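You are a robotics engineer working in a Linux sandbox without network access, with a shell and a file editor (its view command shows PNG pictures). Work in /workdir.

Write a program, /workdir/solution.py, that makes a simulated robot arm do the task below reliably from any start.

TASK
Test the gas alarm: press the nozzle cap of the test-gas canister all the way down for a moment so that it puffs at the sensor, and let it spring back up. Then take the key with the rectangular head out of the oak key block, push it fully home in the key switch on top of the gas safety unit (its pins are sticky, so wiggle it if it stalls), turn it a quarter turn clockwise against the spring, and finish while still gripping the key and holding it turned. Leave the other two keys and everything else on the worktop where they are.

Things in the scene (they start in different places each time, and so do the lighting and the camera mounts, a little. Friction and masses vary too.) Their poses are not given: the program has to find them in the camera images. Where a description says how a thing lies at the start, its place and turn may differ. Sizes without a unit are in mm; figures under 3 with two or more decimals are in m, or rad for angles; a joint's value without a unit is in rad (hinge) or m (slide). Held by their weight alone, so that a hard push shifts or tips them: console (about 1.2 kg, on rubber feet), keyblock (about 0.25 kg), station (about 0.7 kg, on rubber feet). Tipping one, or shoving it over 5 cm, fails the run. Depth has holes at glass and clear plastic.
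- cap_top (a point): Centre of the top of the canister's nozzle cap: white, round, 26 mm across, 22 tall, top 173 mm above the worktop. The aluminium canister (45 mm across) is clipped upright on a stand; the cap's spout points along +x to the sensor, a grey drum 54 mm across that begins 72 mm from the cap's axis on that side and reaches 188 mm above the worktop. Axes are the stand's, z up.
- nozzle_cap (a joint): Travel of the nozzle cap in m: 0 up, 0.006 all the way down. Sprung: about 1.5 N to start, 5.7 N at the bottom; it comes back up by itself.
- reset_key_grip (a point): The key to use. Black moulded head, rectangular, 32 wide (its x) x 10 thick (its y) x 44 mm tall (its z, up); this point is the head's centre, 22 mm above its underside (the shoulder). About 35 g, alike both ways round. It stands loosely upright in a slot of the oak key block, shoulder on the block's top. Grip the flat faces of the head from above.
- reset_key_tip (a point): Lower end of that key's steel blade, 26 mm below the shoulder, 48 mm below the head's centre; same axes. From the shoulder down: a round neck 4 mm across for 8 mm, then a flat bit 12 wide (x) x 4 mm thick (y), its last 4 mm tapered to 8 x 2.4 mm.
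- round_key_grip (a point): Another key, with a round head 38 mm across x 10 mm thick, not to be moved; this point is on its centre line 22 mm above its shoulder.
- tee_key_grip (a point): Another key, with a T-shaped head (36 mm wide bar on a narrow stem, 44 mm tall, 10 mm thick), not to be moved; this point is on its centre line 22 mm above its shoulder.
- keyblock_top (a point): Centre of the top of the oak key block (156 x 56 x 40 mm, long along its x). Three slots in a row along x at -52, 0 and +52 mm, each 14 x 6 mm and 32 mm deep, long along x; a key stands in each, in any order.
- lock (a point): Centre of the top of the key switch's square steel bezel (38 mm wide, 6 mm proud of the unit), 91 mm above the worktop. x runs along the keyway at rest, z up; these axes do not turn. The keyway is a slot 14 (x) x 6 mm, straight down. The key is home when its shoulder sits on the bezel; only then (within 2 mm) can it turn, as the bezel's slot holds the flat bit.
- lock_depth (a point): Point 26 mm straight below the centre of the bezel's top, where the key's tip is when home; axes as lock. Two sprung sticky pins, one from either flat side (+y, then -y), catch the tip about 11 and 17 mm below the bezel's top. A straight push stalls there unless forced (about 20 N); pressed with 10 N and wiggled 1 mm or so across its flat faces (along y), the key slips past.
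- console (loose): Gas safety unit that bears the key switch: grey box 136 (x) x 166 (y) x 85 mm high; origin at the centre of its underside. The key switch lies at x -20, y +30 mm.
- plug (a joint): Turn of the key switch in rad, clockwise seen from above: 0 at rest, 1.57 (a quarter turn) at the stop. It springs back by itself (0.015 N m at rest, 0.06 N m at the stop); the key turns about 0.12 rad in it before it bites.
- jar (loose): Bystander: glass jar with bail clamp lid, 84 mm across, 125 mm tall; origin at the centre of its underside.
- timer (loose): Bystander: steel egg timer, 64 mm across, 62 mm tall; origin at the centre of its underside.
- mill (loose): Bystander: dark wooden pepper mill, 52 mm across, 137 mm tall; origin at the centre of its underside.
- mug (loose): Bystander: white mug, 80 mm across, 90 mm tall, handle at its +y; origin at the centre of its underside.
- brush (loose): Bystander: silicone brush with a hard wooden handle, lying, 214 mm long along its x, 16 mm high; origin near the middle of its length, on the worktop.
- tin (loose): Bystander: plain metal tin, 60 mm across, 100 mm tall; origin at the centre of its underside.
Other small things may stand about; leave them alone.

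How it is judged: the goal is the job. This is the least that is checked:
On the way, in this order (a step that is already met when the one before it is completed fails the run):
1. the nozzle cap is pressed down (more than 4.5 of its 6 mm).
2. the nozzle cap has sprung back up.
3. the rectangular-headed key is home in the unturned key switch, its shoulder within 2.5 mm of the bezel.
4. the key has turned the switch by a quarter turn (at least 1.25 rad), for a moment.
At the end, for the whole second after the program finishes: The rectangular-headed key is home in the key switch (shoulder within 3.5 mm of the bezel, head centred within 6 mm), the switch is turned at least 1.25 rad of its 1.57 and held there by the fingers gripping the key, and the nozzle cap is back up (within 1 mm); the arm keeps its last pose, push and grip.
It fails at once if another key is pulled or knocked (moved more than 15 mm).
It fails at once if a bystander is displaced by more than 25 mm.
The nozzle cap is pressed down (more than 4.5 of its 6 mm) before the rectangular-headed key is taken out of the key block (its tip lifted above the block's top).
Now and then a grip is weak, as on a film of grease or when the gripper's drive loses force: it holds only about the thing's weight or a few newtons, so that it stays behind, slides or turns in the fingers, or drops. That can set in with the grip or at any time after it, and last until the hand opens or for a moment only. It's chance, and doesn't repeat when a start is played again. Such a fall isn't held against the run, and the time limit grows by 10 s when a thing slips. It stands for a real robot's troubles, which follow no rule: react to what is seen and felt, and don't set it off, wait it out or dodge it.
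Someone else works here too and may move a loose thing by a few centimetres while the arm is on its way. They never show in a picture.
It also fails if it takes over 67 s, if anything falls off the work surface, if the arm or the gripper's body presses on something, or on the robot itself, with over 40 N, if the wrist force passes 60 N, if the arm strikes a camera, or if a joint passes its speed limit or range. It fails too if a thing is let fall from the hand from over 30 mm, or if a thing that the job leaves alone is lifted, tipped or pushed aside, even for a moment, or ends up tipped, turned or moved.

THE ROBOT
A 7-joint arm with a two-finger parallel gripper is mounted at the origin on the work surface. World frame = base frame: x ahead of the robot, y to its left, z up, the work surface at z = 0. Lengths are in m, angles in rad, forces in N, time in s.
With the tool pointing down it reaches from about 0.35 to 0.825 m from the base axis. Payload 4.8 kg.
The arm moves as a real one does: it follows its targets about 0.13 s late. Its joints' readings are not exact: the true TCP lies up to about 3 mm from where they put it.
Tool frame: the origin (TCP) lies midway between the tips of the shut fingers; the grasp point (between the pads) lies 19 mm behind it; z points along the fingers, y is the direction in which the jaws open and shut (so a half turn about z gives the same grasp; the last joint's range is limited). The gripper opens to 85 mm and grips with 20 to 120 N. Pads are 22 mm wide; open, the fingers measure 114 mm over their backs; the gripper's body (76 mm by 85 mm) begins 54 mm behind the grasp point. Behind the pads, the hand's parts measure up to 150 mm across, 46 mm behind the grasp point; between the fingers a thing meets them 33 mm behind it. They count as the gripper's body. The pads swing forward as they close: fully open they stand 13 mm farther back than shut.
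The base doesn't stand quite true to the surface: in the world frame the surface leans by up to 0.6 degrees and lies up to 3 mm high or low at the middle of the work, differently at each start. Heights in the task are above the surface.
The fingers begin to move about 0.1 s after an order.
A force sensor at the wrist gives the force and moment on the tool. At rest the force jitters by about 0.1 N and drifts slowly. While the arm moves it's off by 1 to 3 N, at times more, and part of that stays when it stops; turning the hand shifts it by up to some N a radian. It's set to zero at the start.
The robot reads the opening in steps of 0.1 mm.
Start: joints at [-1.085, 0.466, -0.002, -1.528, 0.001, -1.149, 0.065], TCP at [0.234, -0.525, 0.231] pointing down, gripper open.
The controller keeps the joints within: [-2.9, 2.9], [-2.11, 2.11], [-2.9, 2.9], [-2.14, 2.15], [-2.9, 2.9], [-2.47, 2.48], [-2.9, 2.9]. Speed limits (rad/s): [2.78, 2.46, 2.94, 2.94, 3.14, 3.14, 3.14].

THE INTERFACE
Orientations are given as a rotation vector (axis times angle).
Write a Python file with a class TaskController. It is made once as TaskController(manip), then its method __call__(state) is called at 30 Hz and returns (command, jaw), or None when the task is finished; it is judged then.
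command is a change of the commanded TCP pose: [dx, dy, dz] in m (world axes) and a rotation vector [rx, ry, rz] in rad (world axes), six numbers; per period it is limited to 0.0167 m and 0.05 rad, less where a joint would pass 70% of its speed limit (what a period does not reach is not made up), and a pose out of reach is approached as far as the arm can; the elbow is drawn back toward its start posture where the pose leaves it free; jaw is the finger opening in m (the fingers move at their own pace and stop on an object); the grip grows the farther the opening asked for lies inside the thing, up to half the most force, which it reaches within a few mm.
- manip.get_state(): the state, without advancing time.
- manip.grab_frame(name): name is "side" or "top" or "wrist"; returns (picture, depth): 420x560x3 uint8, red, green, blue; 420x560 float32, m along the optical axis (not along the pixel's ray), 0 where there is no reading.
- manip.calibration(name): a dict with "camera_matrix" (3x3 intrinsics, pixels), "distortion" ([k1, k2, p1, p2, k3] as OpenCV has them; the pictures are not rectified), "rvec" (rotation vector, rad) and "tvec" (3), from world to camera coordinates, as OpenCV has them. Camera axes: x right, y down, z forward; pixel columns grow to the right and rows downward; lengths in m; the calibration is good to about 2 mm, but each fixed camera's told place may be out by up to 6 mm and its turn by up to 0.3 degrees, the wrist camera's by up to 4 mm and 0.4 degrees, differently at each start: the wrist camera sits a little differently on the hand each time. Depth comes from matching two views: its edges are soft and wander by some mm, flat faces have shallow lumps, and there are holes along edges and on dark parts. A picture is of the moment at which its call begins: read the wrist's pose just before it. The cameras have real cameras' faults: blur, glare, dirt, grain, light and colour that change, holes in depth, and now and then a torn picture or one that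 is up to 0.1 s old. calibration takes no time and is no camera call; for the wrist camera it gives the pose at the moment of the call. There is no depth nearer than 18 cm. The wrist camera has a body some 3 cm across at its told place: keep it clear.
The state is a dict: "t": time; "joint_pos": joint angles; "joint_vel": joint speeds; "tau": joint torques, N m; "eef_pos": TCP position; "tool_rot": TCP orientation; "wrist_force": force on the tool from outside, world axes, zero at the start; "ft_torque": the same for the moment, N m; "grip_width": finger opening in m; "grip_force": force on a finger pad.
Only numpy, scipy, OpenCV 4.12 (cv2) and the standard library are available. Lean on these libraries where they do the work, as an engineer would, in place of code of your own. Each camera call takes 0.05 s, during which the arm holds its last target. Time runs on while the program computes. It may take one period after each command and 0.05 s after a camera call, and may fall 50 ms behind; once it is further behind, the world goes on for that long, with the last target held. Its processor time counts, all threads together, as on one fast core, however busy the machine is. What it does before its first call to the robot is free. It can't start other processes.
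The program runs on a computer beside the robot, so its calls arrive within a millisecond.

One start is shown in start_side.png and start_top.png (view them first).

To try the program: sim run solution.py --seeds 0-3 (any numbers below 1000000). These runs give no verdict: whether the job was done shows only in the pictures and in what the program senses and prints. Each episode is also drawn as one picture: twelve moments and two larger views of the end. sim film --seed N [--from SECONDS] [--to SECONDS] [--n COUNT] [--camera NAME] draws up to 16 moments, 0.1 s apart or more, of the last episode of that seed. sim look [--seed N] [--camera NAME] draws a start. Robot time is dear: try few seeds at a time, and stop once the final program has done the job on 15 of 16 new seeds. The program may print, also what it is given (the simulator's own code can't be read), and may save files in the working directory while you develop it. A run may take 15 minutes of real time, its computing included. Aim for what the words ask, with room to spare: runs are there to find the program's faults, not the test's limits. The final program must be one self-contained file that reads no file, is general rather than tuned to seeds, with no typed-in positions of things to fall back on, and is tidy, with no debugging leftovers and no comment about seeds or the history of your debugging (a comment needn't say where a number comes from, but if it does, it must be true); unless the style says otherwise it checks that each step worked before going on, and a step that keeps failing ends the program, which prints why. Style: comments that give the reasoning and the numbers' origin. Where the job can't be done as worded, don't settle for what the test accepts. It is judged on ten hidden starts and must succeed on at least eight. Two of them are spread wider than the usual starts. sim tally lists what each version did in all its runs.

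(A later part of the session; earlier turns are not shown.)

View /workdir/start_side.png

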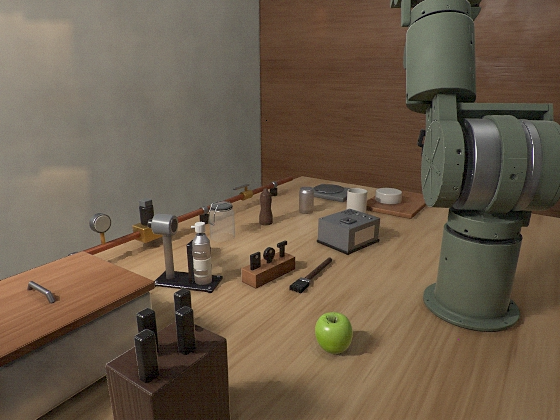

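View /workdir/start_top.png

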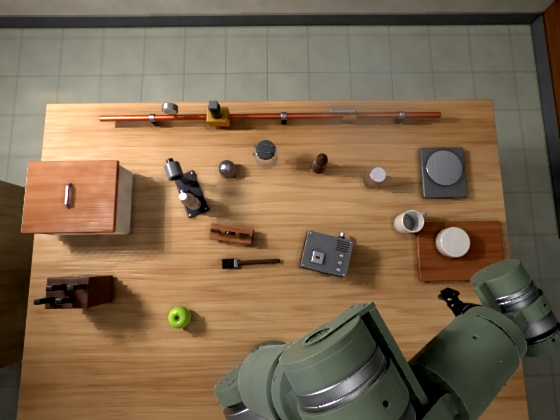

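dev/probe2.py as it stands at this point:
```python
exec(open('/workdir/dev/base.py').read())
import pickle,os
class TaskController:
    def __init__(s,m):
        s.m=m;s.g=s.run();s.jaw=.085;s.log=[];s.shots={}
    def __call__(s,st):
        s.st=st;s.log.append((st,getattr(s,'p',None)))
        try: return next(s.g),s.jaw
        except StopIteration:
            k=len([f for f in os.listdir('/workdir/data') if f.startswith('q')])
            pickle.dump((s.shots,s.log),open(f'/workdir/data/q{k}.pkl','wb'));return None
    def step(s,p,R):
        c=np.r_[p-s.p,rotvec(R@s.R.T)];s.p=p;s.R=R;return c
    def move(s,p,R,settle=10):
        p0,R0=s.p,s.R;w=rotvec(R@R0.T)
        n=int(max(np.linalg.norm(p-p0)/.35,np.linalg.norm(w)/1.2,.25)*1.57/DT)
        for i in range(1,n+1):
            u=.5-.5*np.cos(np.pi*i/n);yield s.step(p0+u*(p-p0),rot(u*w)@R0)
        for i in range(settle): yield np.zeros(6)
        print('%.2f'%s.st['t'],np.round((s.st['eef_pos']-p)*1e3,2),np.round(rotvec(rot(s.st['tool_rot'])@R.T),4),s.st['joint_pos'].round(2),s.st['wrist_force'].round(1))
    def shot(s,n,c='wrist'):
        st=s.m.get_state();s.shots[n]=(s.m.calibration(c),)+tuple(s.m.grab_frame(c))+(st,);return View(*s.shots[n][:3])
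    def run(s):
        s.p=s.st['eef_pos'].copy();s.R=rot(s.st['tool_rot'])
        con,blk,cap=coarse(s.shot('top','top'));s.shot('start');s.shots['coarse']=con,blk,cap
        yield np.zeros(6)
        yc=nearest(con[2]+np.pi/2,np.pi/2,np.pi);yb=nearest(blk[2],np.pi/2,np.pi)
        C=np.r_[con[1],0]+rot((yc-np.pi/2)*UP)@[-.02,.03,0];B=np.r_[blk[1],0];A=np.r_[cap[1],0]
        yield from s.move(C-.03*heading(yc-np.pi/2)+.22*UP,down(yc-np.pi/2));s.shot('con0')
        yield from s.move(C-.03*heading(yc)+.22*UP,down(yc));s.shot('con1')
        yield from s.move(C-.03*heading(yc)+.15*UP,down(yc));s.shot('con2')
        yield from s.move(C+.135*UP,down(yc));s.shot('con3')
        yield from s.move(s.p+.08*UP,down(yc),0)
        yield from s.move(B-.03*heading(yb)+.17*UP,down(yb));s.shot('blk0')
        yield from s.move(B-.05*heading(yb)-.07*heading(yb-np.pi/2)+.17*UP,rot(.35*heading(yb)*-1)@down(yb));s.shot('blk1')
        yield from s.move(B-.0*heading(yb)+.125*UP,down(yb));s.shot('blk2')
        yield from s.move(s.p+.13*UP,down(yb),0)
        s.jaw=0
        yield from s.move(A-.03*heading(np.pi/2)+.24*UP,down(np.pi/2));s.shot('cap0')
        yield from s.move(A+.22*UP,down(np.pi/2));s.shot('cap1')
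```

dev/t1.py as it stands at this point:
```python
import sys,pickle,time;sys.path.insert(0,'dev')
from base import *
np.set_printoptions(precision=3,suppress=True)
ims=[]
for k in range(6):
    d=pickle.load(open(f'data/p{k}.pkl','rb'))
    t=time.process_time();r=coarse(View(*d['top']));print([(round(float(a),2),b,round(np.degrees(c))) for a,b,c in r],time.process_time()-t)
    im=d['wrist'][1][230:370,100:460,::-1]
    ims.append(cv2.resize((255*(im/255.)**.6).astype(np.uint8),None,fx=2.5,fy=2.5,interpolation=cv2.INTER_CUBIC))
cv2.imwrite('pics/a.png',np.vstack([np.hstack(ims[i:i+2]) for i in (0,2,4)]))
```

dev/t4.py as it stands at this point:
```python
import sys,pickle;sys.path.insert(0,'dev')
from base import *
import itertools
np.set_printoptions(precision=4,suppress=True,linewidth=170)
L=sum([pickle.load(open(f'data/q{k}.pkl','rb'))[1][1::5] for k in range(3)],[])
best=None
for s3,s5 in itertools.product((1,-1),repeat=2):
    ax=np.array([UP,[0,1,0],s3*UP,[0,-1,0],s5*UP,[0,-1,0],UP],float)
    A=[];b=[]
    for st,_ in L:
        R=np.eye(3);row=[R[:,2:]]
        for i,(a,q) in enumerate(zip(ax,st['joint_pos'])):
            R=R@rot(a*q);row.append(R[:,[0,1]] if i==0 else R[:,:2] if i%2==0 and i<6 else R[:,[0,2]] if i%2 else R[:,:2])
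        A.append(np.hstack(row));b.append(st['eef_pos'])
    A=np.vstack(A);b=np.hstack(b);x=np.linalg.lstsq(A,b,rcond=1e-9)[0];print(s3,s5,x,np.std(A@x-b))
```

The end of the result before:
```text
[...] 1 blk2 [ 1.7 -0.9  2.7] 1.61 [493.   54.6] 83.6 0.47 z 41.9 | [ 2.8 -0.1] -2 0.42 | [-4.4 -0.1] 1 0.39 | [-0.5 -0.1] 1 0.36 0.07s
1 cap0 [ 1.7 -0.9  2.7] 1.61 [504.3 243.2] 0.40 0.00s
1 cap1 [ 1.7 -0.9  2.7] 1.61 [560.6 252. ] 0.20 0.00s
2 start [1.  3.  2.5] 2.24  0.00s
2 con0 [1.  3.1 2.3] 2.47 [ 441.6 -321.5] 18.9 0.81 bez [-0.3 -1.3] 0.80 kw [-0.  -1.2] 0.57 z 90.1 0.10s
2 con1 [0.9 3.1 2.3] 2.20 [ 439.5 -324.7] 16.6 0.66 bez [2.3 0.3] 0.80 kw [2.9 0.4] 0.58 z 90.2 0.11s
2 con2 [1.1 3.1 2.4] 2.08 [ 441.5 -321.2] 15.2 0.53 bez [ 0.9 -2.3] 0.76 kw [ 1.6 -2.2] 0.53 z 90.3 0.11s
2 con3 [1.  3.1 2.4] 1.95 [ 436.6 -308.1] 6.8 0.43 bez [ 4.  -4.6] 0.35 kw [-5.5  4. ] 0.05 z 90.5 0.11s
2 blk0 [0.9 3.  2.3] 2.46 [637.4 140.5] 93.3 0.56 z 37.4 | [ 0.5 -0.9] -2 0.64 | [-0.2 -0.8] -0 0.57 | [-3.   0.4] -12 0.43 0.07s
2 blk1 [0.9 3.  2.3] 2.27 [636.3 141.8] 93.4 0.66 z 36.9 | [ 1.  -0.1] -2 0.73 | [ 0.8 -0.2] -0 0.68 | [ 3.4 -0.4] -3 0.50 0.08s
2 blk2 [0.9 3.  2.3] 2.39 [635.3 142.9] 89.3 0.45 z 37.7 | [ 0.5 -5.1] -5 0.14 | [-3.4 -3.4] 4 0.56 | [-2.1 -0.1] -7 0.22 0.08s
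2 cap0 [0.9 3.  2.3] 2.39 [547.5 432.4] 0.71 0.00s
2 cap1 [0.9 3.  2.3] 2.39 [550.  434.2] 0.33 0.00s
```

```bash
cd /workdir; cat > solution.py <<'E'
"""Gas alarm test: puff the canister, fetch the rectangular key, seat it, turn it and hold it."""
import itertools
from collections import deque, namedtuple

import cv2
import numpy as np
from scipy.spatial.transform import Rotation

cv2.setNumThreads(1)

DT = 1 / 30
UP = np.array([0.0, 0.0, 1.0])

# Sizes from the task description, in m.
CAP_HEIGHT, CAP_TRAVEL = 0.173, 0.006
BLOCK_SIZE, BLOCK_HEIGHT, SLOT_PITCH = (0.156, 0.056), 0.040, 0.052
HEAD_WIDTH, HEAD_THICK, HEAD_TALL, BLADE = 0.032, 0.010, 0.044, 0.026
BEZEL_SIZE, BEZEL_HEIGHT, CONSOLE_HEIGHT = (0.038, 0.038), 0.091, 0.085
CONSOLE_SIZE, LOCK_OFFSET = (0.166, 0.136), np.array([0.030, 0.020])

STICK_OUT = 0.007
TRAVEL_HEIGHT = 0.255
WRIST_LENGTH = 0.366
OPEN, AJAR, SHUT = 0.085, 0.032, 0.0

Fit = namedtuple("Fit", "pos yaw score")


class Failure(Exception):
    """A step kept failing."""


def rot(vector):
    return Rotation.from_rotvec(vector).as_matrix()


def rotvec(matrix):
    return Rotation.from_matrix(matrix).as_rotvec()


def heading(yaw):
    return np.array([np.cos(yaw), np.sin(yaw), 0.0])


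def spin(yaw):
    return rot(yaw * UP)[:2, :2]


def pointing_down(yaw):
    return rot(yaw * UP) @ np.diag([1.0, -1.0, -1.0])


def nearest(angle, reference, period=np.pi):
    return reference + (angle - reference + period / 2) % period - period / 2


def hand_yaw(pos, yaw):
    return nearest(yaw, np.arctan2(pos[1], pos[0]) + 1.0)


def fan(yaw, half_degrees, step_degrees):
    return yaw + np.radians(np.arange(-half_degrees, half_degrees + 1e-6, step_degrees))


def peak(values, i):
    if 0 < i < len(values) - 1:
        a, b, c = values[i - 1:i + 2]
        return i + 0.5 * (a - c) / min(a - 2 * b + c, -1e-9)
    return i


class View:
    rays = {}

    def __init__(self, calibration, picture, depth, shift=0.0):
        self.K, self.distortion = calibration["camera_matrix"], calibration["distortion"]
        self.R = rot(calibration["rvec"]).T
        self.origin = shift - self.R @ calibration["tvec"]
        self.grey = picture.mean(2, dtype=np.float32)
        self.depth = depth
        lens = self.K.tobytes()
        if lens not in self.rays:
            pixels = np.moveaxis(np.indices(depth.shape, np.float32)[::-1], 0, -1)
            flat = cv2.undistortPoints(pixels.reshape(-1, 1, 2), self.K, self.distortion)
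            self.rays[lens] = np.dstack([flat.reshape(pixels.shape), np.ones_like(depth)])
        cloud = cv2.transform(self.rays[lens], self.R) * depth[..., None] + np.float32(self.origin)
        points = cloud[::5, ::5][depth[::5, ::5] > 0]
        terms = np.c_[points[:, :2], np.ones(len(points))]
        self.plane = np.zeros(3)
        for tolerance in (0.020, 0.010, 0.005):
            near = abs(points[:, 2] - terms @ self.plane) < tolerance
            self.plane = np.linalg.lstsq(terms[near], points[near, 2], rcond=None)[0]
        height = cloud @ np.float32([*-self.plane[:2], 1]) - np.float32(self.plane[2])
        self.height = np.where(depth > 0, height, np.nan)

    def above_worktop(self, xy, height):
        z = xy @ self.plane[:2] + self.plane[2] + height
        return np.concatenate([xy, z[..., None]], -1)

    def project(self, points):
        x, y, z = np.moveaxis(np.float32((points - self.origin) @ self.R), -1, 0)
        x, y = x / z, y / z
        k1, k2, p1, p2, k3 = map(float, self.distortion)
        r2 = np.minimum(x * x + y * y, 1.5)
        radial = 1 + r2 * (k1 + r2 * (k2 + r2 * k3))
        u = x * radial + 2 * p1 * x * y + p2 * (r2 + 2 * x * x)
        v = y * radial + 2 * p2 * x * y + p1 * (r2 + 2 * y * y)
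        return np.float32(np.stack([self.K[0, 0] * u + self.K[0, 2], self.K[1, 1] * v + self.K[1, 2]], -1))

    def sample(self, image, points):
        return cv2.remap(image, self.project(points), None, cv2.INTER_LINEAR)

    def face(self, low, high):
        on = np.float32((self.height > low) & (self.height < high))
        return np.dstack([on - (self.height < low), np.float32(self.height > low)])

    def fit(self, evidence, height, size, xy, reach, yaws, cell, rim):
        n = int((reach * 1.42 + np.hypot(*size) / 2 + rim) / cell) + 1
        grid = np.moveaxis(np.mgrid[-n:n + 1, -n:n + 1][::-1], 0, -1) * cell
        plan = self.sample(evidence, self.above_worktop(xy[:2] + grid, height))

        def box(width):
            k = int(width / 2 / cell) + 1
            return np.float32(np.clip(width / 2 / cell + 0.5 - abs(np.arange(-k, k + 1)), 0, 1))

        inner, outer = [box(w) for w in size], [box(w + 2 * rim) for w in size]
        area = inner[0].sum() * inner[1].sum()
        rim_area = outer[0].sum() * outer[1].sum() - area
        m = int(reach / cell)
        scores, places = [], []
        for yaw in yaws:
            turned = cv2.warpAffine(plan, cv2.getRotationMatrix2D((n, n), np.degrees(yaw), 1), plan.shape[:2])
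            inside = cv2.sepFilter2D(turned, -1, *inner)
            around = cv2.sepFilter2D(turned[..., 1], -1, *outer) - inside[..., 1]
            score = (inside[..., 0] / area - around / rim_area)[n - m:n + m + 1, n - m:n + m + 1]
            row, col = np.unravel_index(score.argmax(), score.shape)
            offset = (np.array([peak(score[row], col), peak(score[:, col], row)]) - m) * cell
            scores.append(score[row, col])
            places.append(xy[:2] + spin(yaw) @ offset)
        best = int(np.argmax(scores))
        yaw = np.interp(peak(scores, best), range(len(yaws)), yaws)
        return Fit(self.above_worktop(places[best], height), yaw, float(scores[best]))

    def refit(self, evidence, height, size, guess):
        rough = self.fit(evidence, height, size, guess.pos, 0.06, fan(guess.yaw, 28, 4), 0.003, 0.009)
        return self.fit(evidence, height, size, rough.pos, 0.005, fan(rough.yaw, 3, 1), 0.001, 0.004)


def survey(view):
    """Rough poses of the cap, the key block and the console from the top camera."""
    middle, yaws = np.array([0.55, 0.0]), fan(0, 90, 7.5)
    console = view.fit(view.face(0.070, 0.102), CONSOLE_HEIGHT, CONSOLE_SIZE, middle, 0.52, yaws, 0.006, 0.018)
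    block = view.fit(view.face(0.026, 0.095), BLOCK_HEIGHT, BLOCK_SIZE, middle, 0.52, yaws, 0.006, 0.018)
    tall = np.uint8((view.height > 0.150) & (view.height < 0.205))
    count, labels, stats, centres = cv2.connectedComponentsWithStats(tall)
    tops = []
    for i in range(1, count):
        if 10 < stats[i, cv2.CC_STAT_AREA] < 800:
            heights = view.height[labels == i]
            top = np.percentile(heights, 85)
            v, u = np.nonzero((labels == i) & (view.height > top - 0.012))
            ray = view.R @ view.rays[view.K.tobytes()][v, u].mean(0)
            tops.append((view.origin + ray * (top - view.origin[2]) / ray[2], len(heights)))
    best = None
    for (cap, small), (drum, large) in itertools.permutations(tops, 2):
        misfit = (abs(np.linalg.norm((drum - cap)[:2]) - 0.100) + abs(cap[2] - CAP_HEIGHT) + abs(drum[2] - 0.186))
        if small < large and 0.3 < np.hypot(*cap[:2]) < 0.9 and (best is None or 1 - misfit / 0.1 > best.score):
            best = Fit(view.above_worktop(cap[:2], CAP_HEIGHT), 0.0, 1 - misfit / 0.1)
    return best, block, console


def find_cap(view, guess):
    evidence = view.face(CAP_HEIGHT - 0.0035, CAP_HEIGHT + 0.0035)
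    return view.fit(evidence, CAP_HEIGHT, (0.024, 0.024), guess.pos, 0.06, [0.0], 0.001, 0.010)


def find_block(view, guess):
    evidence = view.face(BLOCK_HEIGHT - 0.003, BLOCK_HEIGHT + 0.003)
    evidence[..., 1] = evidence[..., 0] > 0
    return view.refit(evidence, BLOCK_HEIGHT, BLOCK_SIZE, guess)


def rectangular_slot(view, block):
    along, across = heading(block.yaw), heading(block.yaw + np.pi / 2)
    across *= np.sign(across @ (view.origin - block.pos))
    x, z = np.meshgrid(np.arange(-22, 23) * 1e-3, np.arange(5, 44) * 1e-3)
    shapes = np.array([(abs(x) < HEAD_WIDTH / 2),
                       np.hypot(x, z - 0.025) < 0.019,
                       (abs(x) < 0.006) | ((abs(x) < 0.018) & (z > 0.032))])
    scores = []
    for slot in (-1, 0, 1):
        points = (block.pos + (x + slot * SLOT_PITCH)[..., None] * along + z[..., None] * UP + across * HEAD_THICK / 2)
        measured = cv2.remap(view.depth, view.project(points), None, cv2.INTER_NEAREST)
        beyond = measured - (points - view.origin) @ view.R[:, 2]
        solid = (measured > 0) * np.where(beyond < 0.005, 1.0, -1.0)
        scores.append((shapes * solid).sum((1, 2)) / shapes[0].sum())
    scores = np.array(scores)
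    totals = np.full(3, -np.inf)
    for order in itertools.permutations(range(3)):
        totals[order[0]] = max(totals[order[0]], scores[order, range(3)].sum())
    ranked = np.sort(totals)
    return int(totals.argmax()) - 1, ranked[-1] - ranked[-2]


def find_head(view, guess, height, reach):
    evidence = view.face(height - 0.003, height + 0.003)
    return view.fit(evidence, height, (HEAD_WIDTH, HEAD_THICK), guess.pos, reach, fan(guess.yaw, 9, 3), 0.0005, 0.003)


def find_console(view, guess):
    return view.refit(view.face(CONSOLE_HEIGHT - 0.004, BEZEL_HEIGHT + 0.004), CONSOLE_HEIGHT, CONSOLE_SIZE, guess)


def find_lock(view, console):
    raised = view.face(BEZEL_HEIGHT - 0.003, BEZEL_HEIGHT + 0.003)
    options = []
    for sign in (1, -1):
        xy = console.pos[:2] + sign * spin(console.yaw) @ LOCK_OFFSET
        options.append((view.fit(raised, BEZEL_HEIGHT, BEZEL_SIZE, xy, 0.005, [console.yaw], 0.0005, 0.003), xy))
    bezel, xy = max(options, key=lambda option: option[0].score)
    dark = -np.log(view.grey + 20)
    keyway = view.fit(np.dstack([dark, dark]), BEZEL_HEIGHT, (0.015, 0.007), bezel.pos, 0.004, [console.yaw], 0.00025, 0.003)
    centre = np.median([xy, bezel.pos[:2], keyway.pos[:2]], 0)
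    print('lock', np.round(1e3 * (np.array([xy, bezel.pos[:2], keyway.pos[:2]]) - centre), 1).tolist())
    return Fit(view.above_worktop(centre, BEZEL_HEIGHT), console.yaw, bezel.score)


def camera_offset(view, state):
    tool = rot(state["tool_rot"])
    outline = 1e-3 * np.vstack([np.linspace([6, 0, -13], [-7, 0, -13], 14), np.linspace([-11, 0, -18], [-11, 0, -34], 14)])
    pads = np.vstack([outline + [0, side * state["grip_width"] / 2, 0] for side in (-1, 1)])
    polarity = np.repeat([1, -1], len(outline))
    slope = cv2.Sobel(np.sqrt(cv2.GaussianBlur(view.grey, (0, 0), 0.8) + 10), -1, 1, 0)
    offset = np.zeros(3)
    for step, n in ((0.0008, 6), (0.0002, 4)):
        trials = offset + step * np.mgrid[-n:n + 1, -n:n + 1, -n:n + 1].reshape(3, -1).T
        points = state["eef_pos"] + (pads - trials[:, None]) @ tool.T
        offset = trials[np.argmax(view.sample(slope, points) @ polarity)]
    return offset


class TaskController:
    def __init__(self, manip):
        self.manip = manip
        self.jaw = OPEN
        self.offsets = []
        self.forces = deque(maxlen=8)
        self.torques = deque(maxlen=8)
        self.steps = self.run()

    def __call__(self, state):
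        self.state = state
        self.pos, self.tool = state["eef_pos"], rot(state["tool_rot"])
        self.forces.append(state["wrist_force"])
        self.torques.append(state["ft_torque"])
        try:
            return next(self.steps), self.jaw
        except StopIteration:
            return None
        except Failure as failure:
            print(f"Giving up at {state['t']:.1f} s: {failure}")
            return None

    def say(self, text):
        print(f"{self.state['t']:5.1f} s  {text}")

    # Motion

    def command(self, pos, tool=None):
        tool = self.cmd_tool if tool is None else tool
        change = np.r_[pos - self.cmd_pos, rotvec(tool @ self.cmd_tool.T)]
        self.cmd_pos, self.cmd_tool = np.array(pos), tool
        return change

    def wait(self, seconds):
        for _ in range(round(seconds / DT)):
            yield np.zeros(6)

    def glide(self, pos, tool=None, speed=0.4, accel=0.9):
        start, start_tool = self.cmd_pos, self.cmd_tool
        turn = np.zeros(3) if tool is None else rotvec(tool @ start_tool.T)
        a, b = (np.array([np.hypot(*p[:2]), np.arctan2(p[1], p[0]), p[2]]) for p in (start, pos))
        length = np.linalg.norm((b - a) * [1, max(a[0], b[0]), 1])
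        angle = np.linalg.norm(turn)
        seconds = np.pi * max(length / speed / 2, angle / 1.1 / 2, np.sqrt(length / accel / 2), np.sqrt(angle / 6), 0.08)
        for phase in np.linspace(0, np.pi, int(seconds / DT) + 2)[1:]:
            share = (1 - np.cos(phase)) / 2
            radius, bearing, z = a + share * (b - a)
            yield self.command(radius * heading(bearing) + z * UP, rot(share * turn) @ start_tool)

    def settle(self):
        trail = deque(maxlen=5)
        for tick in range(36):
            trail.append(self.pos)
            if tick > 7 and np.ptp(trail, axis=0).max() < 0.0005:
                return
            yield np.zeros(6)

    def move(self, pos, tool=None, **pace):
        tool = self.cmd_tool if tool is None else tool
        for _ in range(3):
            yield from self.glide(pos, tool, **pace)
            yield from self.settle()
            if np.linalg.norm(self.pos - pos) < 0.007 and np.linalg.norm(rotvec(self.tool @ tool.T)) < 0.02:
                return
            self.say('resync')
            self.cmd_pos, self.cmd_tool = self.pos.copy(), self.tool
        raise Failure(f"the arm cannot reach {np.round(pos, 3)}")

    def track(self, xy, speed):
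        error = np.clip(xy - self.pos[:2], -0.001, 0.001)
        self.cmd_pos[:2] -= 1.5 * DT * error
        lateral = self.cmd_pos[:2] + np.clip(xy - self.cmd_pos[:2], -0.0006, 0.0006)
        return self.command(np.r_[lateral, self.cmd_pos[2] - speed * DT])

    def halt(self):
        return self.command(np.r_[self.cmd_pos[:2], self.pos[2]])

    def descend(self, goal, arrival=0.006):
        rest = np.mean(self.forces, 0)
        speed = 0.0
        while self.pos[2] > goal[2]:
            if self.forces[-1][2] - rest[2] > 7:
                yield self.halt()
                return False
            speed = min(speed + 0.25 * DT, 0.07, arrival + 2.2 * max(self.cmd_pos[2] - goal[2] - 0.001, 0))
            yield self.track(goal[:2], speed)
        return True

    def rise(self, z, **pace):
        yield from self.glide(np.r_[self.cmd_pos[:2], z], **pace)

    # Seeing

    def look(self, camera="wrist"):
        state, calibration = self.manip.get_state(), self.manip.calibration(camera)
        frame = self.manip.grab_frame(camera)
        if camera != "wrist":
            return View(calibration, *frame)
        if state["grip_width"] > OPEN - 0.001 and len(self.offsets) < 5:
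            self.offsets.append(camera_offset(View(calibration, *frame), state))
        return View(calibration, *frame, rot(state["tool_rot"]) @ np.median(self.offsets, 0))

    def hover(self, name, find, guess, clearance, aligned=True, **pace):
        """Hover straight above a thing, and look until the hand is where the last picture puts it."""
        for _ in range(5):
            tool = pointing_down(hand_yaw(guess.pos, guess.yaw))
            yield from self.move(guess.pos + clearance * UP, tool, **pace)
            seen = find(self.look(), guess)
            self.say(f"{name} {np.round(seen.pos * 1e3, 1)} {np.degrees(seen.yaw):.1f} {seen.score:.2f} d {np.round((seen.pos - guess.pos) * 1e3, 1)}")
            if seen.score < 0.35:
                continue
            steady = np.linalg.norm((seen.pos - guess.pos)[:2]) < 0.004 and abs(seen.yaw - guess.yaw) < 0.04
            if steady:
                return seen
            guess = seen
        raise Failure(f"cannot get a steady sight of the {name}")

    # The job

    def run(self):
        self.cmd_pos, self.cmd_tool = self.pos.copy(), self.tool
        self.look()
        cap, self.block, self.console = survey(self.look("top"))
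        print(cap, self.block, self.console)
        yield from self.puff(cap._replace(yaw=self.block.yaw))
        yield from self.choose_key()
        yield from self.take_key()
        yield from self.insert()
        yield from self.turn()

    def puff(self, cap):
        def find(view, guess):
            return find_cap(view, guess)._replace(yaw=guess.yaw)

        clearance = TRAVEL_HEIGHT - CAP_HEIGHT
        for _ in range(3):
            cap = yield from self.hover("nozzle cap", find, cap, clearance)
            self.jaw = SHUT
            travel = 0.0
            if (yield from self.descend(cap.pos + 0.003 * UP)):
                rest, touch = np.mean(self.forces, 0)[2], self.pos[2]
                while self.pos[2] > cap.pos[2] - CAP_TRAVEL - 0.005:
                    push = self.forces[-1][2] - rest
                    if push < 1.0:
                        touch = self.pos[2]
                    if push > 8.5:
                        travel = touch - self.pos[2]
                        break
                    yield self.track(cap.pos[:2], 0.006 if push < 4 else 0.0035)
                yield self.halt()
                yield from self.wait(0.3)
            self.say(f"cap travel {travel * 1e3:.1f} at {(self.pos[2] - cap.pos[2]) * 1e3:.1f}")
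            yield from self.rise(self.pos[2] + 0.015, accel=0.15)
            yield from self.move(cap.pos + clearance * UP)
            self.jaw = OPEN
            if travel > 0.0048 and find(self.look(), cap).score > 0.35:
                return
        raise Failure("the nozzle cap would not go down and come back up")

    def choose_key(self):
        for attempt in range(4):
            yaw = hand_yaw(self.block.pos, self.block.yaw)
            spots = [self.block.pos + side * 0.14 * heading(yaw + np.pi / 2) - 0.03 * heading(yaw) for side in (1, -1)]
            spot = min(spots, key=lambda p: abs(np.hypot(*p[:2]) - 0.56))
            yield from self.move(np.r_[spot[:2], 0.225], pointing_down(yaw))
            view = self.look()
            block = find_block(view, self.block)
            self.slot, margin = rectangular_slot(view, block)
            self.say(f"block {block} slot {self.slot} margin {margin:.2f}")
            if block.score > 0.35:
                self.block = block
                if margin > 0.06:
                    return
        raise Failure("cannot tell the keys apart")

    def find_key(self, view, guess):
        block = find_block(view, self.block)
        if block.score < 0.25:
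            return guess._replace(score=0.0)
        self.block = block
        slot = block.pos + self.slot * SLOT_PITCH * heading(block.yaw)
        head = find_head(view, Fit(slot, block.yaw, 1), BLOCK_HEIGHT + HEAD_TALL, 0.003)
        print('head', block.score, head.score, spin(-block.yaw) @ (head.pos - slot)[:2] * 1e3, np.degrees(head.yaw - block.yaw))
        return Fit(head.pos - HEAD_TALL * UP, block.yaw, head.score)

    def take_key(self):
        slot = self.block.pos + self.slot * SLOT_PITCH * heading(self.block.yaw)
        key = yield from self.hover("key", self.find_key, self.block._replace(pos=slot), 0.115)
        self.jaw = AJAR
        yield self.command(self.cmd_pos, pointing_down(hand_yaw(key.pos, key.yaw)))
        yield from self.descend(key.pos + (STICK_OUT + 0.001) * UP)
        self.jaw = SHUT
        yield from self.wait(0.8)
        self.stick_out = self.pos[2] - key.pos[2]
        self.say(f"gripped {self.state['grip_width']:.4f} {self.state['grip_force']:.1f} {(self.pos - key.pos) * 1e3}")
        self.look()
        yield from self.rise(self.pos[2] + 0.035, speed=0.04, accel=0.1)
        self.look()
        yield from self.rise(0.2, accel=0.5)

    def find_lock(self, view, guess):
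        console = find_console(view, self.console)
        if console.score < 0.25:
            return guess._replace(score=0.0)
        self.console = console
        return find_lock(view, console)

    def insert(self):
        guess = self.console._replace(pos=self.console.pos + 0.006 * UP)
        lock = yield from self.hover("key switch", self.find_lock, guess, 0.115, accel=0.5)
        yaw = hand_yaw(lock.pos, lock.yaw)
        upright = pointing_down(yaw)
        yield self.command(self.cmd_pos, upright)
        mouth = lock.pos + (self.stick_out + BLADE) * UP
        yield from self.descend(mouth + 0.002 * UP)
        rest = np.mean(self.forces, 0)
        self.say(f"mouth {(self.pos - mouth) * 1e3}")
        xy = mouth[:2].copy()
        phase, stalled = 0.0, 0
        for _ in range(360):
            force = self.forces[-1] - rest
            depth = mouth[2] - self.pos[2]
            push = force[2]
            if depth > 0.029 or (depth < 0.005 and push > 10):
                raise Failure(f"depth {depth}")
            if depth > 0.023 and push > 8:
                break
            speed = np.clip((10 - push) * 0.0007, -0.01, 0.005)
            if (push > 4 and depth < 0.023) or phase > 0:
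                phase = phase + 2 * DT if phase + 2 * DT < 1 - 1e-6 else 0.0
            sway = 0.002 * np.sin(2 * np.pi * phase)
            tilt = rot(sway / (WRIST_LENGTH + BLADE) * heading(yaw))
            self.cmd_pos = self.cmd_pos
            xy += np.sign(force[:2]) * np.maximum(abs(force[:2]) - 3, 0) * 0.0003 * DT
            yield self.command(np.r_[xy, self.cmd_pos[2] - speed * DT] + sway * heading(yaw + np.pi / 2) * 0.93, tilt @ upright)
        else:
            raise Failure("stuck")
        yield self.command(np.r_[xy, self.pos[2]], upright)
        self.say(f"home {depth * 1e3:.1f}")
        self.look()
        self.yaw = yaw

    def turn(self):
        yield from self.wait(0.3)
        rest = np.mean(self.torques, 0)[2]
        angle, rate = 0.0, 0.0
        while angle < 1.78:
            torque = self.torques[-1][2] - rest
            if torque > 0.25:
                break
            rate = min(rate + 2 * DT, 0.9, 0.12 + 3 * max(1.55 - angle, 0))
            angle += rate * DT
            yield self.command(self.cmd_pos, pointing_down(self.yaw - angle))
        self.say(f"turned {angle:.2f} {torque:.2f}")
        yield from self.wait(1.0)
        self.look()
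E
cat > dev/mk.py <<'E'
"""Wraps solution.py with logging into dev/logged.py."""
import sys
extra=open(sys.argv[1]).read() if len(sys.argv)>1 else ''
open('/workdir/dev/logged.py','w').write(open('/workdir/solution.py').read()+'''
import pickle,os
_T=TaskController
class _M:
    def __init__(s,m): s.m=m;s.shots=[]
    def get_state(s): return s.m.get_state()
    def calibration(s,n): return s.m.calibration(n)
    def grab_frame(s,n):
        st=s.m.get_state();c=s.m.calibration(n);f=s.m.grab_frame(n);pickle.dump(('shot',n,c,f[0],f[1],st),s.f);s.f.flush();return f
class TaskController(_T):
    def __init__(s,m):
        m=_M(m);super().__init__(m)
        c=m.calibration('top')['tvec'];k=0
        while True:
            try: m.f=open('/workdir/data/run%03d.pkl'%k,'xb');break
            except FileExistsError: k+=1
        print('LOG',k)
    def __call__(s,st):
        r=super().__call__(st)
        pickle.dump(('st',st,s.cmd_pos.copy(),s.cmd_tool,s.jaw),s.manip.f);s.manip.f.flush()
        return r
'''+extra)
E
cat > dev/rd.py <<'E'
import pickle,sys,numpy as np,cv2
sys.path.insert(0,'/workdir')
from solution import *
np.set_printoptions(precision=1,suppress=True,linewidth=170,floatmode='fixed')
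def load(k):
    f=open('/workdir/data/run%03d.pkl'%k,'rb');S=[];L=[]
    while True:
        try:r=pickle.load(f)
        except Exception:break
        (S if r[0]=='shot' else L).append(r[1:])
    return S,L
def trace(k,a,b,step=2):
    S,L=load(k);L=[l for l in L if a<=l[0]['t']<=b];p0=L[0][1];R=L[0][2];y=np.arctan2(R[1,0],R[0,0]);M=rot(-y*UP);p0=np.r_[p0[:2],0]
    for st,p,R,j in L[::step]:
        T=rot(st['tool_rot'])
        print('%.2f'%st['t'],M@(p-p0)*1e3,M@(st['eef_pos']-p0)*1e3,'F',M@st['wrist_force'],'T%.3f'%st['ft_torque'][2],'yaw %.3f'%(np.arctan2(T[1,0],T[0,0])-y),'w%.1f g%.0f'%(st['grip_width']*1e3,st['grip_force']))
if __name__=='__main__': trace(int(sys.argv[1]),float(sys.argv[2]),float(sys.argv[3]),*map(int,sys.argv[4:]))
E
cat > dev/t6.py <<'E'
import sys,time;sys.path.insert(0,'dev')
from rd import *
for k in range(6):
    d=pickle.load(open(f'data/p{k}.pkl','rb'));t=time.time();r=survey(View(*d['top']));print([(f.pos*1e3,round(np.degrees(f.yaw)),round(f.score,2)) for f in r],time.time()-t)
for k in range(3):
  S,L=pickle.load(open(f'data/q{k}.pkl','rb'));cap,blk,con=survey(View(*S['top'][:3]));d=camera_offset(View(*S['start'][:3]),S['start'][3]);print(d*1e3)
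  for n in ['con0','con1','con2','con3','blk0','blk1','blk2','cap0']:
    v=View(*S[n][:3],rot(S[n][3]['tool_rot'])@d);t=time.time()
    if n[:3]=='con': c=find_console(v,con);f=find_lock(v,c);o=c.score
    if n[:3]=='blk': f=find_block(v,blk);o=rectangular_slot(v,f)
    if n[:3]=='cap': f=find_cap(v,cap);o=''
    print(k,n,f.pos*1e3,'%.1f %.2f'%(np.degrees(f.yaw),f.score),o,'%.2fs'%(time.time()-t))
E
python3 dev/t6.py
```

```text
[(array([508.3, 243.1, 176.3]), 0, np.float64(0.91)), (array([498.4,  58.6,  42.1]), 83, 0.72), (array([ 444.5, -278.7,   84.9]), 71, 0.74)] 0.2542898654937744
[(array([408.1, 218.7, 178.9]), 0, np.float64(0.95)), (array([649.2,  47.4,  45.8]), 58, 0.72), (array([ 425.8, -369.5,   86.8]), 74, 0.73)] 0.2230224609375
[(array([542.0, 438.1, 173.2]), 0, np.float64(0.93)), (array([633.4, 152.5,  38.0]), -90, 0.79), (array([ 468.3, -333.7,   82.4]), -72, 0.71)] 0.24521660804748535
[(array([531.3, 315.7, 168.5]), 0, np.float64(0.9)), (array([547.8, 145.9,  35.7]), -90, 0.72), (array([ 627.6, -243.4,   81.7]), 80, 0.76)] 0.21979427337646484
[(array([409.7, 380.1, 172.5]), 0, np.float64(0.88)), (array([565.3,  96.4,  36.9]), 78, 0.73), (array([ 601.2, -207.5,   79.2]), 81, 0.76)] 0.2391650676727295
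[(array([571.4, 376.2, 172.0]), 0, np.float64(0.93)), (array([499.2,  32.3,  40.2]), 82, 0.73), (array([ 555.3, -356.3,   85.6]), 85, 0.77)] 0.21406960487365723
[ 2.2 -0.2  1.2]
lock [[1.0, 2.1], [0.0, -0.3], [-0.0, 0.0]]
0 con0 [ 406.5 -341.6   88.1] 74.2 0.76 0.8256493806838989 0.08s
lock [[-2.8, -1.4], [0.0, 0.0], [0.2, 0.1]]
0 con1 [ 406.7 -342.2   87.9] 73.9 0.72 0.7976899743080139 0.08s
lock [[-3.1, -1.7], [0.2, 0.0], [0.0, 0.2]]
0 con2 [ 423.6 -350.3   87.7] 74.0 0.80 0.6752528548240662 0.08s
lock [[-3.0, -0.6], [0.0, 0.0], [0.0, 0.4]]
0 con3 [ 424.1 -350.1   87.9] 74.1 0.75 0.4834316372871399 0.08s
0 blk0 [642.8  44.2  39.8] 58.5 0.64 (0, np.float64(0.08684863523573205)) 0.04s
0 blk1 [642.4  46.6  40.4] 58.5 0.54 (0, np.float64(0.17948717948717952)) 0.04s
0 blk2 [643.1  44.7  39.8] 58.8 0.59 (0, np.float64(0.019023986765922263)) 0.04s
0 cap0 [401.9 216.2 173.6] 0.0 0.74  0.00s
[ 1.8 -0.8  2.8]
lock [[0.0, 1.8], [-0.2, -0.4], [0.2, 0.0]]
1 con0 [ 430.7 -247.4   90.8] 71.5 0.73 0.8375144004821777 0.08s
lock [[-2.3, -0.7], [0.0, 0.0], [0.4, 0.6]]
1 con1 [ 429.4 -249.4   90.8] 71.1 0.56 0.7890885472297668 0.08s
lock [[-2.6, -1.2], [0.0, 0.0], [0.8, 0.1]]
1 con2 [ 430.1 -248.5   90.9] 71.4 0.68 0.7308505177497864 0.08s
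lock [[-2.1, -0.8], [0.2, 0.1], [0.0, 0.0]]
1 con3 [ 430.8 -248.1   91.2] 71.6 0.61 0.5278040766716003 0.08s
1 blk0 [491.7  53.8  41.5] 83.8 0.63 (1, np.float64(0.06451612903225801)) 0.04s
1 blk1 [491.4  55.4  41.1] 83.9 0.57 (1, np.float64(0.186931348221671)) 0.04s
1 blk2 [492.5  54.0  42.0] 83.9 0.54 (1, np.float64(0.1604631927212572)) 0.04s
1 cap0 [500.9 243.4 176.2] 0.0 0.29  0.00s
[1.0 3.0 2.4]
lock [[0.0, 2.3], [-0.0, -0.1], [0.3, 0.0]]
2 con0 [ 441.4 -322.7   90.3] -71.3 0.70 0.8376783728599548 0.08s
lock [[-1.4, -2.5], [0.0, 0.0], [0.6, 0.3]]
2 con1 [ 441.8 -324.5   90.3] -71.4 0.73 0.7817208766937256 0.08s
lock [[-1.2, -2.7], [0.0, 0.0], [0.5, 0.2]]
2 con2 [ 442.6 -323.5   90.4] -71.1 0.74 0.6837263703346252 0.08s
lock [[-1.3, -1.9], [0.0, 0.1], [0.7, 0.0]]
2 con3 [ 442.7 -323.1   90.6] -71.1 0.77 0.47929903864860535 0.08s
2 blk0 [637.5 140.0  37.5] -86.6 0.61 (1, np.float64(0.002481389578163462)) 0.04s
2 blk1 [635.9 141.6  37.0] -86.8 0.53 (1, np.float64(0.1414392059553351)) 0.04s
2 blk2 [637.8 141.3  37.8] -86.7 0.52 (1, np.float64(0.05872622001654282)) 0.04s
2 cap0 [547.0 432.5 171.0] 0.0 0.75  0.00s
```

```bash
cd /workdir; cat > dev/t7.py <<'E'
import sys,time;sys.path.insert(0,'dev')
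from rd import *
rows=[]
for k in range(3):
  S,L=pickle.load(open(f'data/q{k}.pkl','rb'));cap,blk,con=survey(View(*S['top'][:3]));d=camera_offset(View(*S['start'][:3]),S['start'][3])
  V=lambda n:View(*S[n][:3],rot(S[n][3]['tool_rot'])@d)
  v=V('con0');c=find_console(v,con)
  g=np.moveaxis(np.mgrid[-200:201,-200:201][::-1],0,-1)*.0005
  m=v.sample(v.face(.081,.095),v.above_worktop(c.pos[:2]+g@spin(c.yaw).T,.085))[...,0].clip(0,1);print('size',np.percentile(m.sum(1)[100:300],80)/2,np.percentile(m.sum(0)[100:300],80)/2)
  v=V('blk1');b=find_block(v,blk)
  m=v.sample(v.face(.037,.2),v.above_worktop(b.pos[:2]+g@spin(b.yaw).T,.04))[...,0].clip(0,1);print('size',np.median(m.sum(1)[160:240])/2,np.median(m.sum(0)[100:300][m.sum(0)[100:300]>0])/2)
  al,ac=heading(b.yaw),heading(b.yaw+np.pi/2);ac*=np.sign(ac@(v.origin-b.pos))
  x,z=np.meshgrid(np.arange(-400,400)*2e-4,np.arange(260,-20,-1)*2e-4)
  P=b.pos+x[...,None]*al+z[...,None]*UP+ac*.005
  me=cv2.remap(v.depth,v.project(P),None,0);be=me-(P-v.origin)@v.R[:,2]
  im=np.where(me>0,np.where(be<.005,255,0),128).astype(np.uint8)
  v2=V('cap0');h=cv2.applyColorMap(np.clip((np.nan_to_num(v2.height)-.15)/.04*255,0,255).astype(np.uint8),cv2.COLORMAP_TURBO)
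  rows.append(np.hstack([np.dstack([im]*3),v.sample(S['blk1'][1][...,::-1].copy(),P),cv2.resize(h[120:260,200:340],(280,280),interpolation=0)]))
cv2.imwrite('pics/a.png',np.vstack(rows))
E
python3 dev/t7.py
```

View /workdir/pics/a.png

```text
size 157.95625 127.83623
size 151.03662 53.73169
size 158.8129 128.18877
size 154.04834 53.522705
size 158.6086 128.5669
size 151.05933 51.854248
```

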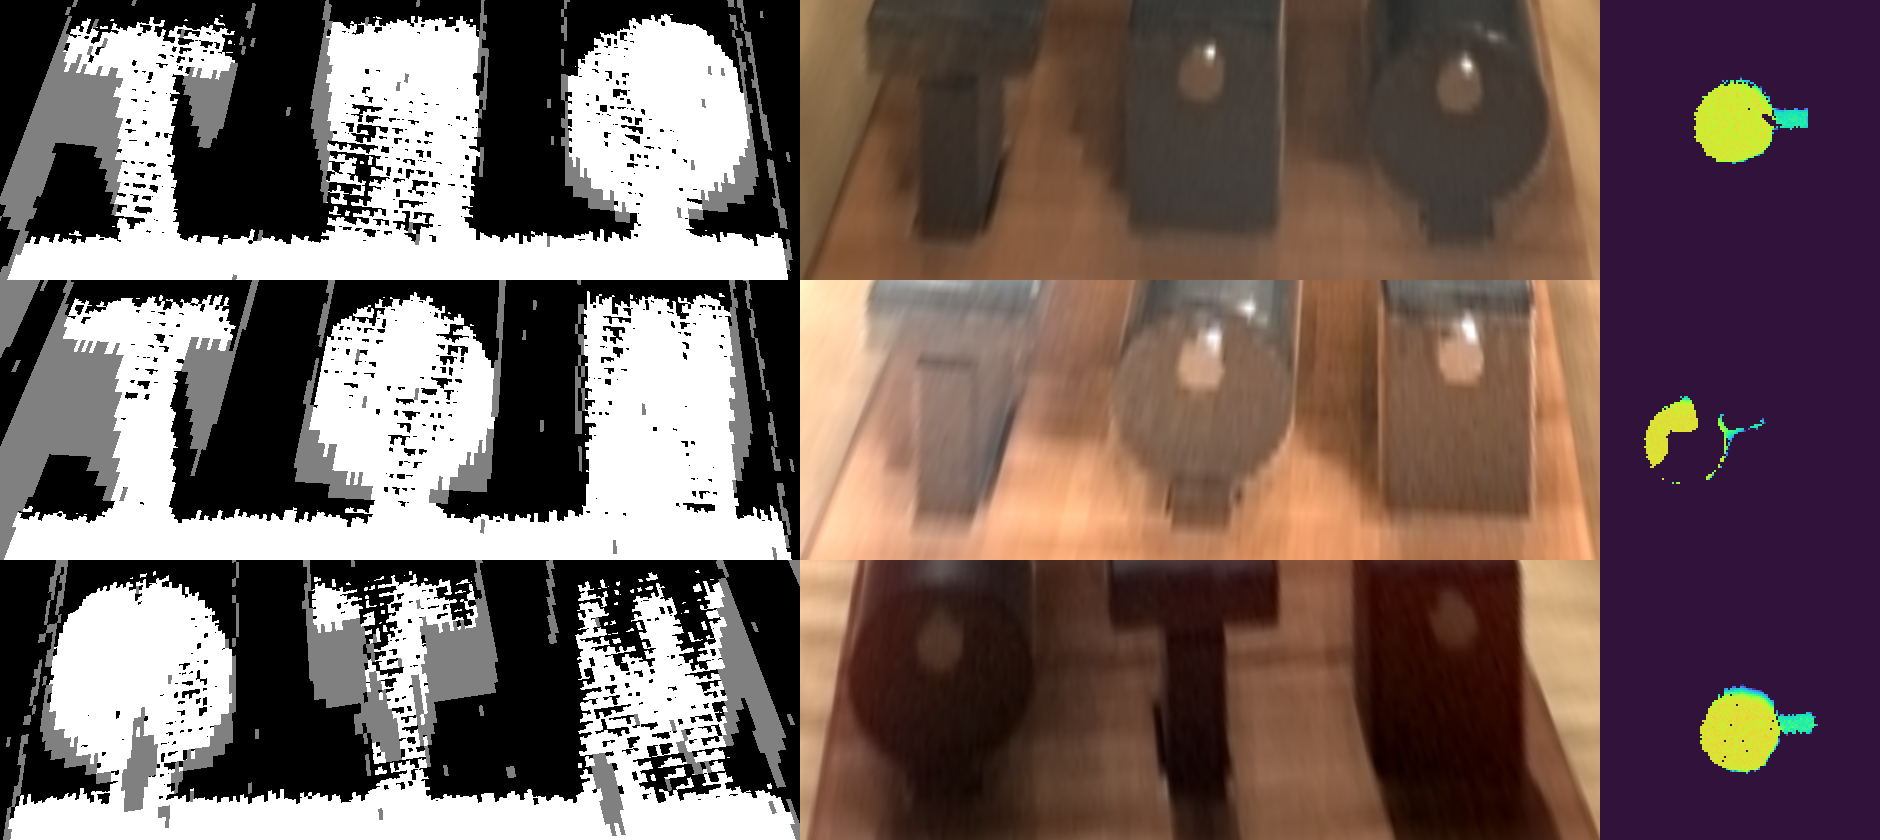

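```bash
cd /workdir; python3 - <<'E'
s=open('solution.py').read()
s=s.replace("(0.166, 0.136), np","(0.160, 0.130), np")
s=s.replace("np.arange(5, 44)","np.arange(9, 43)").replace("z > 0.032","z > 0.034")
s=s.replace("solid = (measured > 0) * np.where(beyond < 0.005, 1.0, -1.0)","solid = np.where(measured == 0, -0.3, np.where(beyond < 0.010, 1.0, -1.0))")
s=s.replace("        self.depth = depth\n","        self.white = picture.min(2) > 235\n        self.depth = depth\n")
s=s.replace("""CAP_HEIGHT + 0.0035)
""","""CAP_HEIGHT + 0.0035)
    evidence[..., 0] += 0.7 * (view.white & (view.depth == 0))
""")
s=s.replace("BEZEL_SIZE, xy, 0.005","BEZEL_SIZE, xy, 0.007")
open('solution.py','w').write(s)
E
python3 dev/t6.py | grep -v con; python3 dev/mk.py; sim run dev/logged.py --seeds 0-1
```

```text
[(array([508.3, 243.1, 176.3]), 0, np.float64(0.91)), (array([498.4,  58.6,  42.1]), 83, 0.72), (array([ 444.8, -278.7,   84.9]), 71, 0.79)] 0.25710225105285645
[(array([408.1, 218.7, 178.9]), 0, np.float64(0.95)), (array([649.2,  47.4,  45.8]), 58, 0.72), (array([ 425.9, -369.4,   86.8]), 74, 0.8)] 0.24555158615112305
[(array([542.0, 438.1, 173.2]), 0, np.float64(0.93)), (array([633.4, 152.5,  38.0]), -90, 0.79), (array([ 468.0, -333.7,   82.4]), -72, 0.78)] 0.2406599521636963
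[(array([531.3, 315.7, 168.5]), 0, np.float64(0.9)), (array([547.8, 145.9,  35.7]), -90, 0.72), (array([ 627.5, -243.3,   81.7]), 80, 0.8)] 0.22953152656555176
[(array([409.7, 380.1, 172.5]), 0, np.float64(0.88)), (array([565.3,  96.4,  36.9]), 78, 0.73), (array([ 601.0, -207.3,   79.2]), 81, 0.82)] 0.22936296463012695
[(array([571.4, 376.2, 172.0]), 0, np.float64(0.93)), (array([499.2,  32.3,  40.2]), 82, 0.73), (array([ 555.3, -356.4,   85.6]), 85, 0.79)] 0.22127628326416016
[ 2.2 -0.2  1.2]
lock [[-0.1, 0.1], [0.0, -0.3], [0.0, 0.0]]
lock [[-0.2, 0.2], [0.0, -0.0], [0.2, 0.0]]
lock [[-0.1, 0.3], [0.2, -0.2], [0.0, 0.0]]
lock [[0.4, 1.2], [0.0, -0.4], [-0.0, 0.0]]
0 blk0 [642.8  44.2  39.8] 58.5 0.64 (0, np.float64(0.053795066413662274)) 0.06s
0 blk1 [642.4  46.6  40.4] 58.5 0.54 (0, np.float64(0.13263757115749497)) 0.06s
0 blk2 [643.1  44.7  39.8] 58.8 0.59 (0, np.float64(0.031024667931688787)) 0.06s
0 cap0 [401.9 216.3 173.6] 0.0 0.74  0.01s
[ 1.8 -0.8  2.8]
lock [[0.0, 0.0], [-0.2, -0.3], [0.2, 0.2]]
lock [[-0.1, 0.0], [0.0, -0.4], [0.4, 0.2]]
lock [[-0.1, 0.5], [0.0, -0.2], [0.8, 0.0]]
lock [[0.1, 1.7], [0.0, 0.0], [-0.2, -0.1]]
1 blk0 [491.7  53.8  41.5] 83.8 0.63 (1, np.float64(0.09127134724857688)) 0.06s
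1 blk1 [491.4  55.4  41.1] 83.9 0.57 (1, np.float64(0.12779886148007602)) 0.06s
1 blk2 [492.5  54.0  42.0] 83.9 0.54 (1, np.float64(0.09231499051233394)) 0.05s
1 cap0 [503.5 243.4 176.2] 0.0 0.73  0.01s
[1.0 3.0 2.4]
lock [[0.0, 0.2], [-0.1, -0.1], [0.3, 0.0]]
lock [[-0.3, 0.0], [0.0, -0.1], [0.6, 0.2]]
lock [[-0.6, 0.4], [0.0, -0.2], [0.5, 0.0]]
lock [[-0.8, 1.5], [0.0, 0.0], [0.7, -0.2]]
2 blk0 [637.5 140.0  37.5] -86.6 0.61 (0, np.float64(0.04876660341555983)) 0.05s
2 blk1 [635.9 141.6  37.0] -86.8 0.53 (1, np.float64(0.04468690702087286)) 0.05s
2 blk2 [637.8 141.3  37.8] -86.7 0.52 (0, np.float64(0.04933586337760909)) 0.06s
2 cap0 [547.0 432.5 171.0] 0.0 0.75  0.01s
seed 0: stopped at 35.78 s: the force at the wrist passed 60 N (35.78 s, 0.11 s of it while the program computed)
  peaks (forces smoothed over 0.04 s; joint_speed as a share of its limit): {'wrist_N': 60.1, 'joint_speed': 0.26}
  printed:
    LOG 1
    Fit(pos=array([0.50748906, 0.24328992, 0.17628165]), yaw=0.0, score=np.float64(0.9250366954443194)) Fit(pos=array([0.49831132, 0.05823435, 0.0420778 ]), yaw=np.float64(1.4478756299687674), score=0.7080183029174805) Fit(pos=array([ 0.4445041 , -0.27885534,  0.08491538]), yaw=np.float64(1.2324379652300466), score=0.7840622663497925)
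      4.5 s  nozzle cap [503.7 241.7 175.7] 83.0 0.71 d [-3.8 -1.6 -0.6]
      5.5 s  nozzle cap [503.6 241.8 175.7] 83.0 0.80 d [-0.1  0.2  0.1]
      9.7 s  cap travel 6.4 at -3.7
     13.5 s  block Fit(pos=array([0.4926028 , 0.05135701, 0.04237429]), yaw=np.float64(1.4624015758184956), score=0.554047167301178) slot 1 margin 0.14
    head 0.55502849817276 0.7950452566146851 [-0.50153777 -0.21483801] -0.2320404052734388
     14.8 s  key [498.9 106.3  42.2] 83.3 0.80 d [ 0.7  3.3 -0.2]
     18.5 s  gripped 0.0094 58.3 [-0.59173288 -0.09879074  6.98846979]
    lock [[-0.0, 0.1], [0.0, -0.2], [0.1, 0.0]]
     24.0 s  key switch [ 429.3 -248.7   91.2] 71.5 0.73 d [-15.2  30.2   0.3]
    lock [[0.3, 1.3], [-0.0, -0.7], [0.0, 0.0]]
     25.5 s  key switch [ 429.9 -248.7   91.1] 71.8 0.25 d [ 0.6  0.  -0. ]
    lock [[0.4, 0.6], [0.0, 0.0], [-0.2, -0.8]]
     26.1 s  key switch [ 430.1 -247.9   91.2] 72.0 0.49 d [ 0.8  0.8 -0. ]
     28.5 s  mouth [0.07978168 0.11128242 1.95016426]
     34.3 s  home 25.7
seed 1: ran (17.37 s, 0.09 s of it while the program computed)
  peaks (forces smoothed over 0.04 s; joint_speed as a share of its limit): {'wrist_N': 12.02, 'joint_speed': 0.23}
  printed:
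    LOG 0
    Fit(pos=array([0.54211051, 0.43828893, 0.17326012]), yaw=0.0, score=np.float64(0.9267688263067894)) Fit(pos=array([0.63320506, 0.15237479, 0.03818155]), yaw=np.float64(-1.5707963267948966), score=0.7853860855102539) Fit(pos=array([ 0.46785644, -0.3333156 ,  0.0825117 ]), yaw=np.float64(-1.2577643151075097), score=0.7782449722290039)
      5.5 s  nozzle cap [547.7 433.1 171.3] -90.0 0.74 d [ 5.6 -5.2 -2. ]
      6.5 s  nozzle cap [547.7 432.6 171.1] -90.0 0.73 d [ 0.  -0.4 -0.2]
     10.7 s  cap travel 6.5 at -3.5
     14.2 s  block Fit(pos=array([0.63615876, 0.14105506, 0.03733655]), yaw=np.float64(-1.5123804042714697), score=0.5292198657989502) slot 1 margin 0.03
     14.9 s  block Fit(pos=array([0.63581198, 0.14092137, 0.03720351]), yaw=np.float64(-1.5149002082323078), score=0.5081408023834229) slot 1 margin 0.04
     15.4 s  block Fit(pos=array([0.63579955, 0.14124064, 0.03721652]), yaw=np.float64(-1.5150971573172975), score=0.5224248766899109) slot 1 margin 0.05
     16.0 s  block Fit(pos=array([0.63587979, 0.14096743, 0.03725371]), yaw=np.float64(-1.5156526261416607), score=0.5179139971733093) slot 1 margin 0.04
    Giving up at 16.0 s: cannot tell the keys apart
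seed 0 drawn, picture: /workdir/pics/film_13_0.png
seed 1 drawn, picture: /workdir/pics/film_13_1.png
2 run
```

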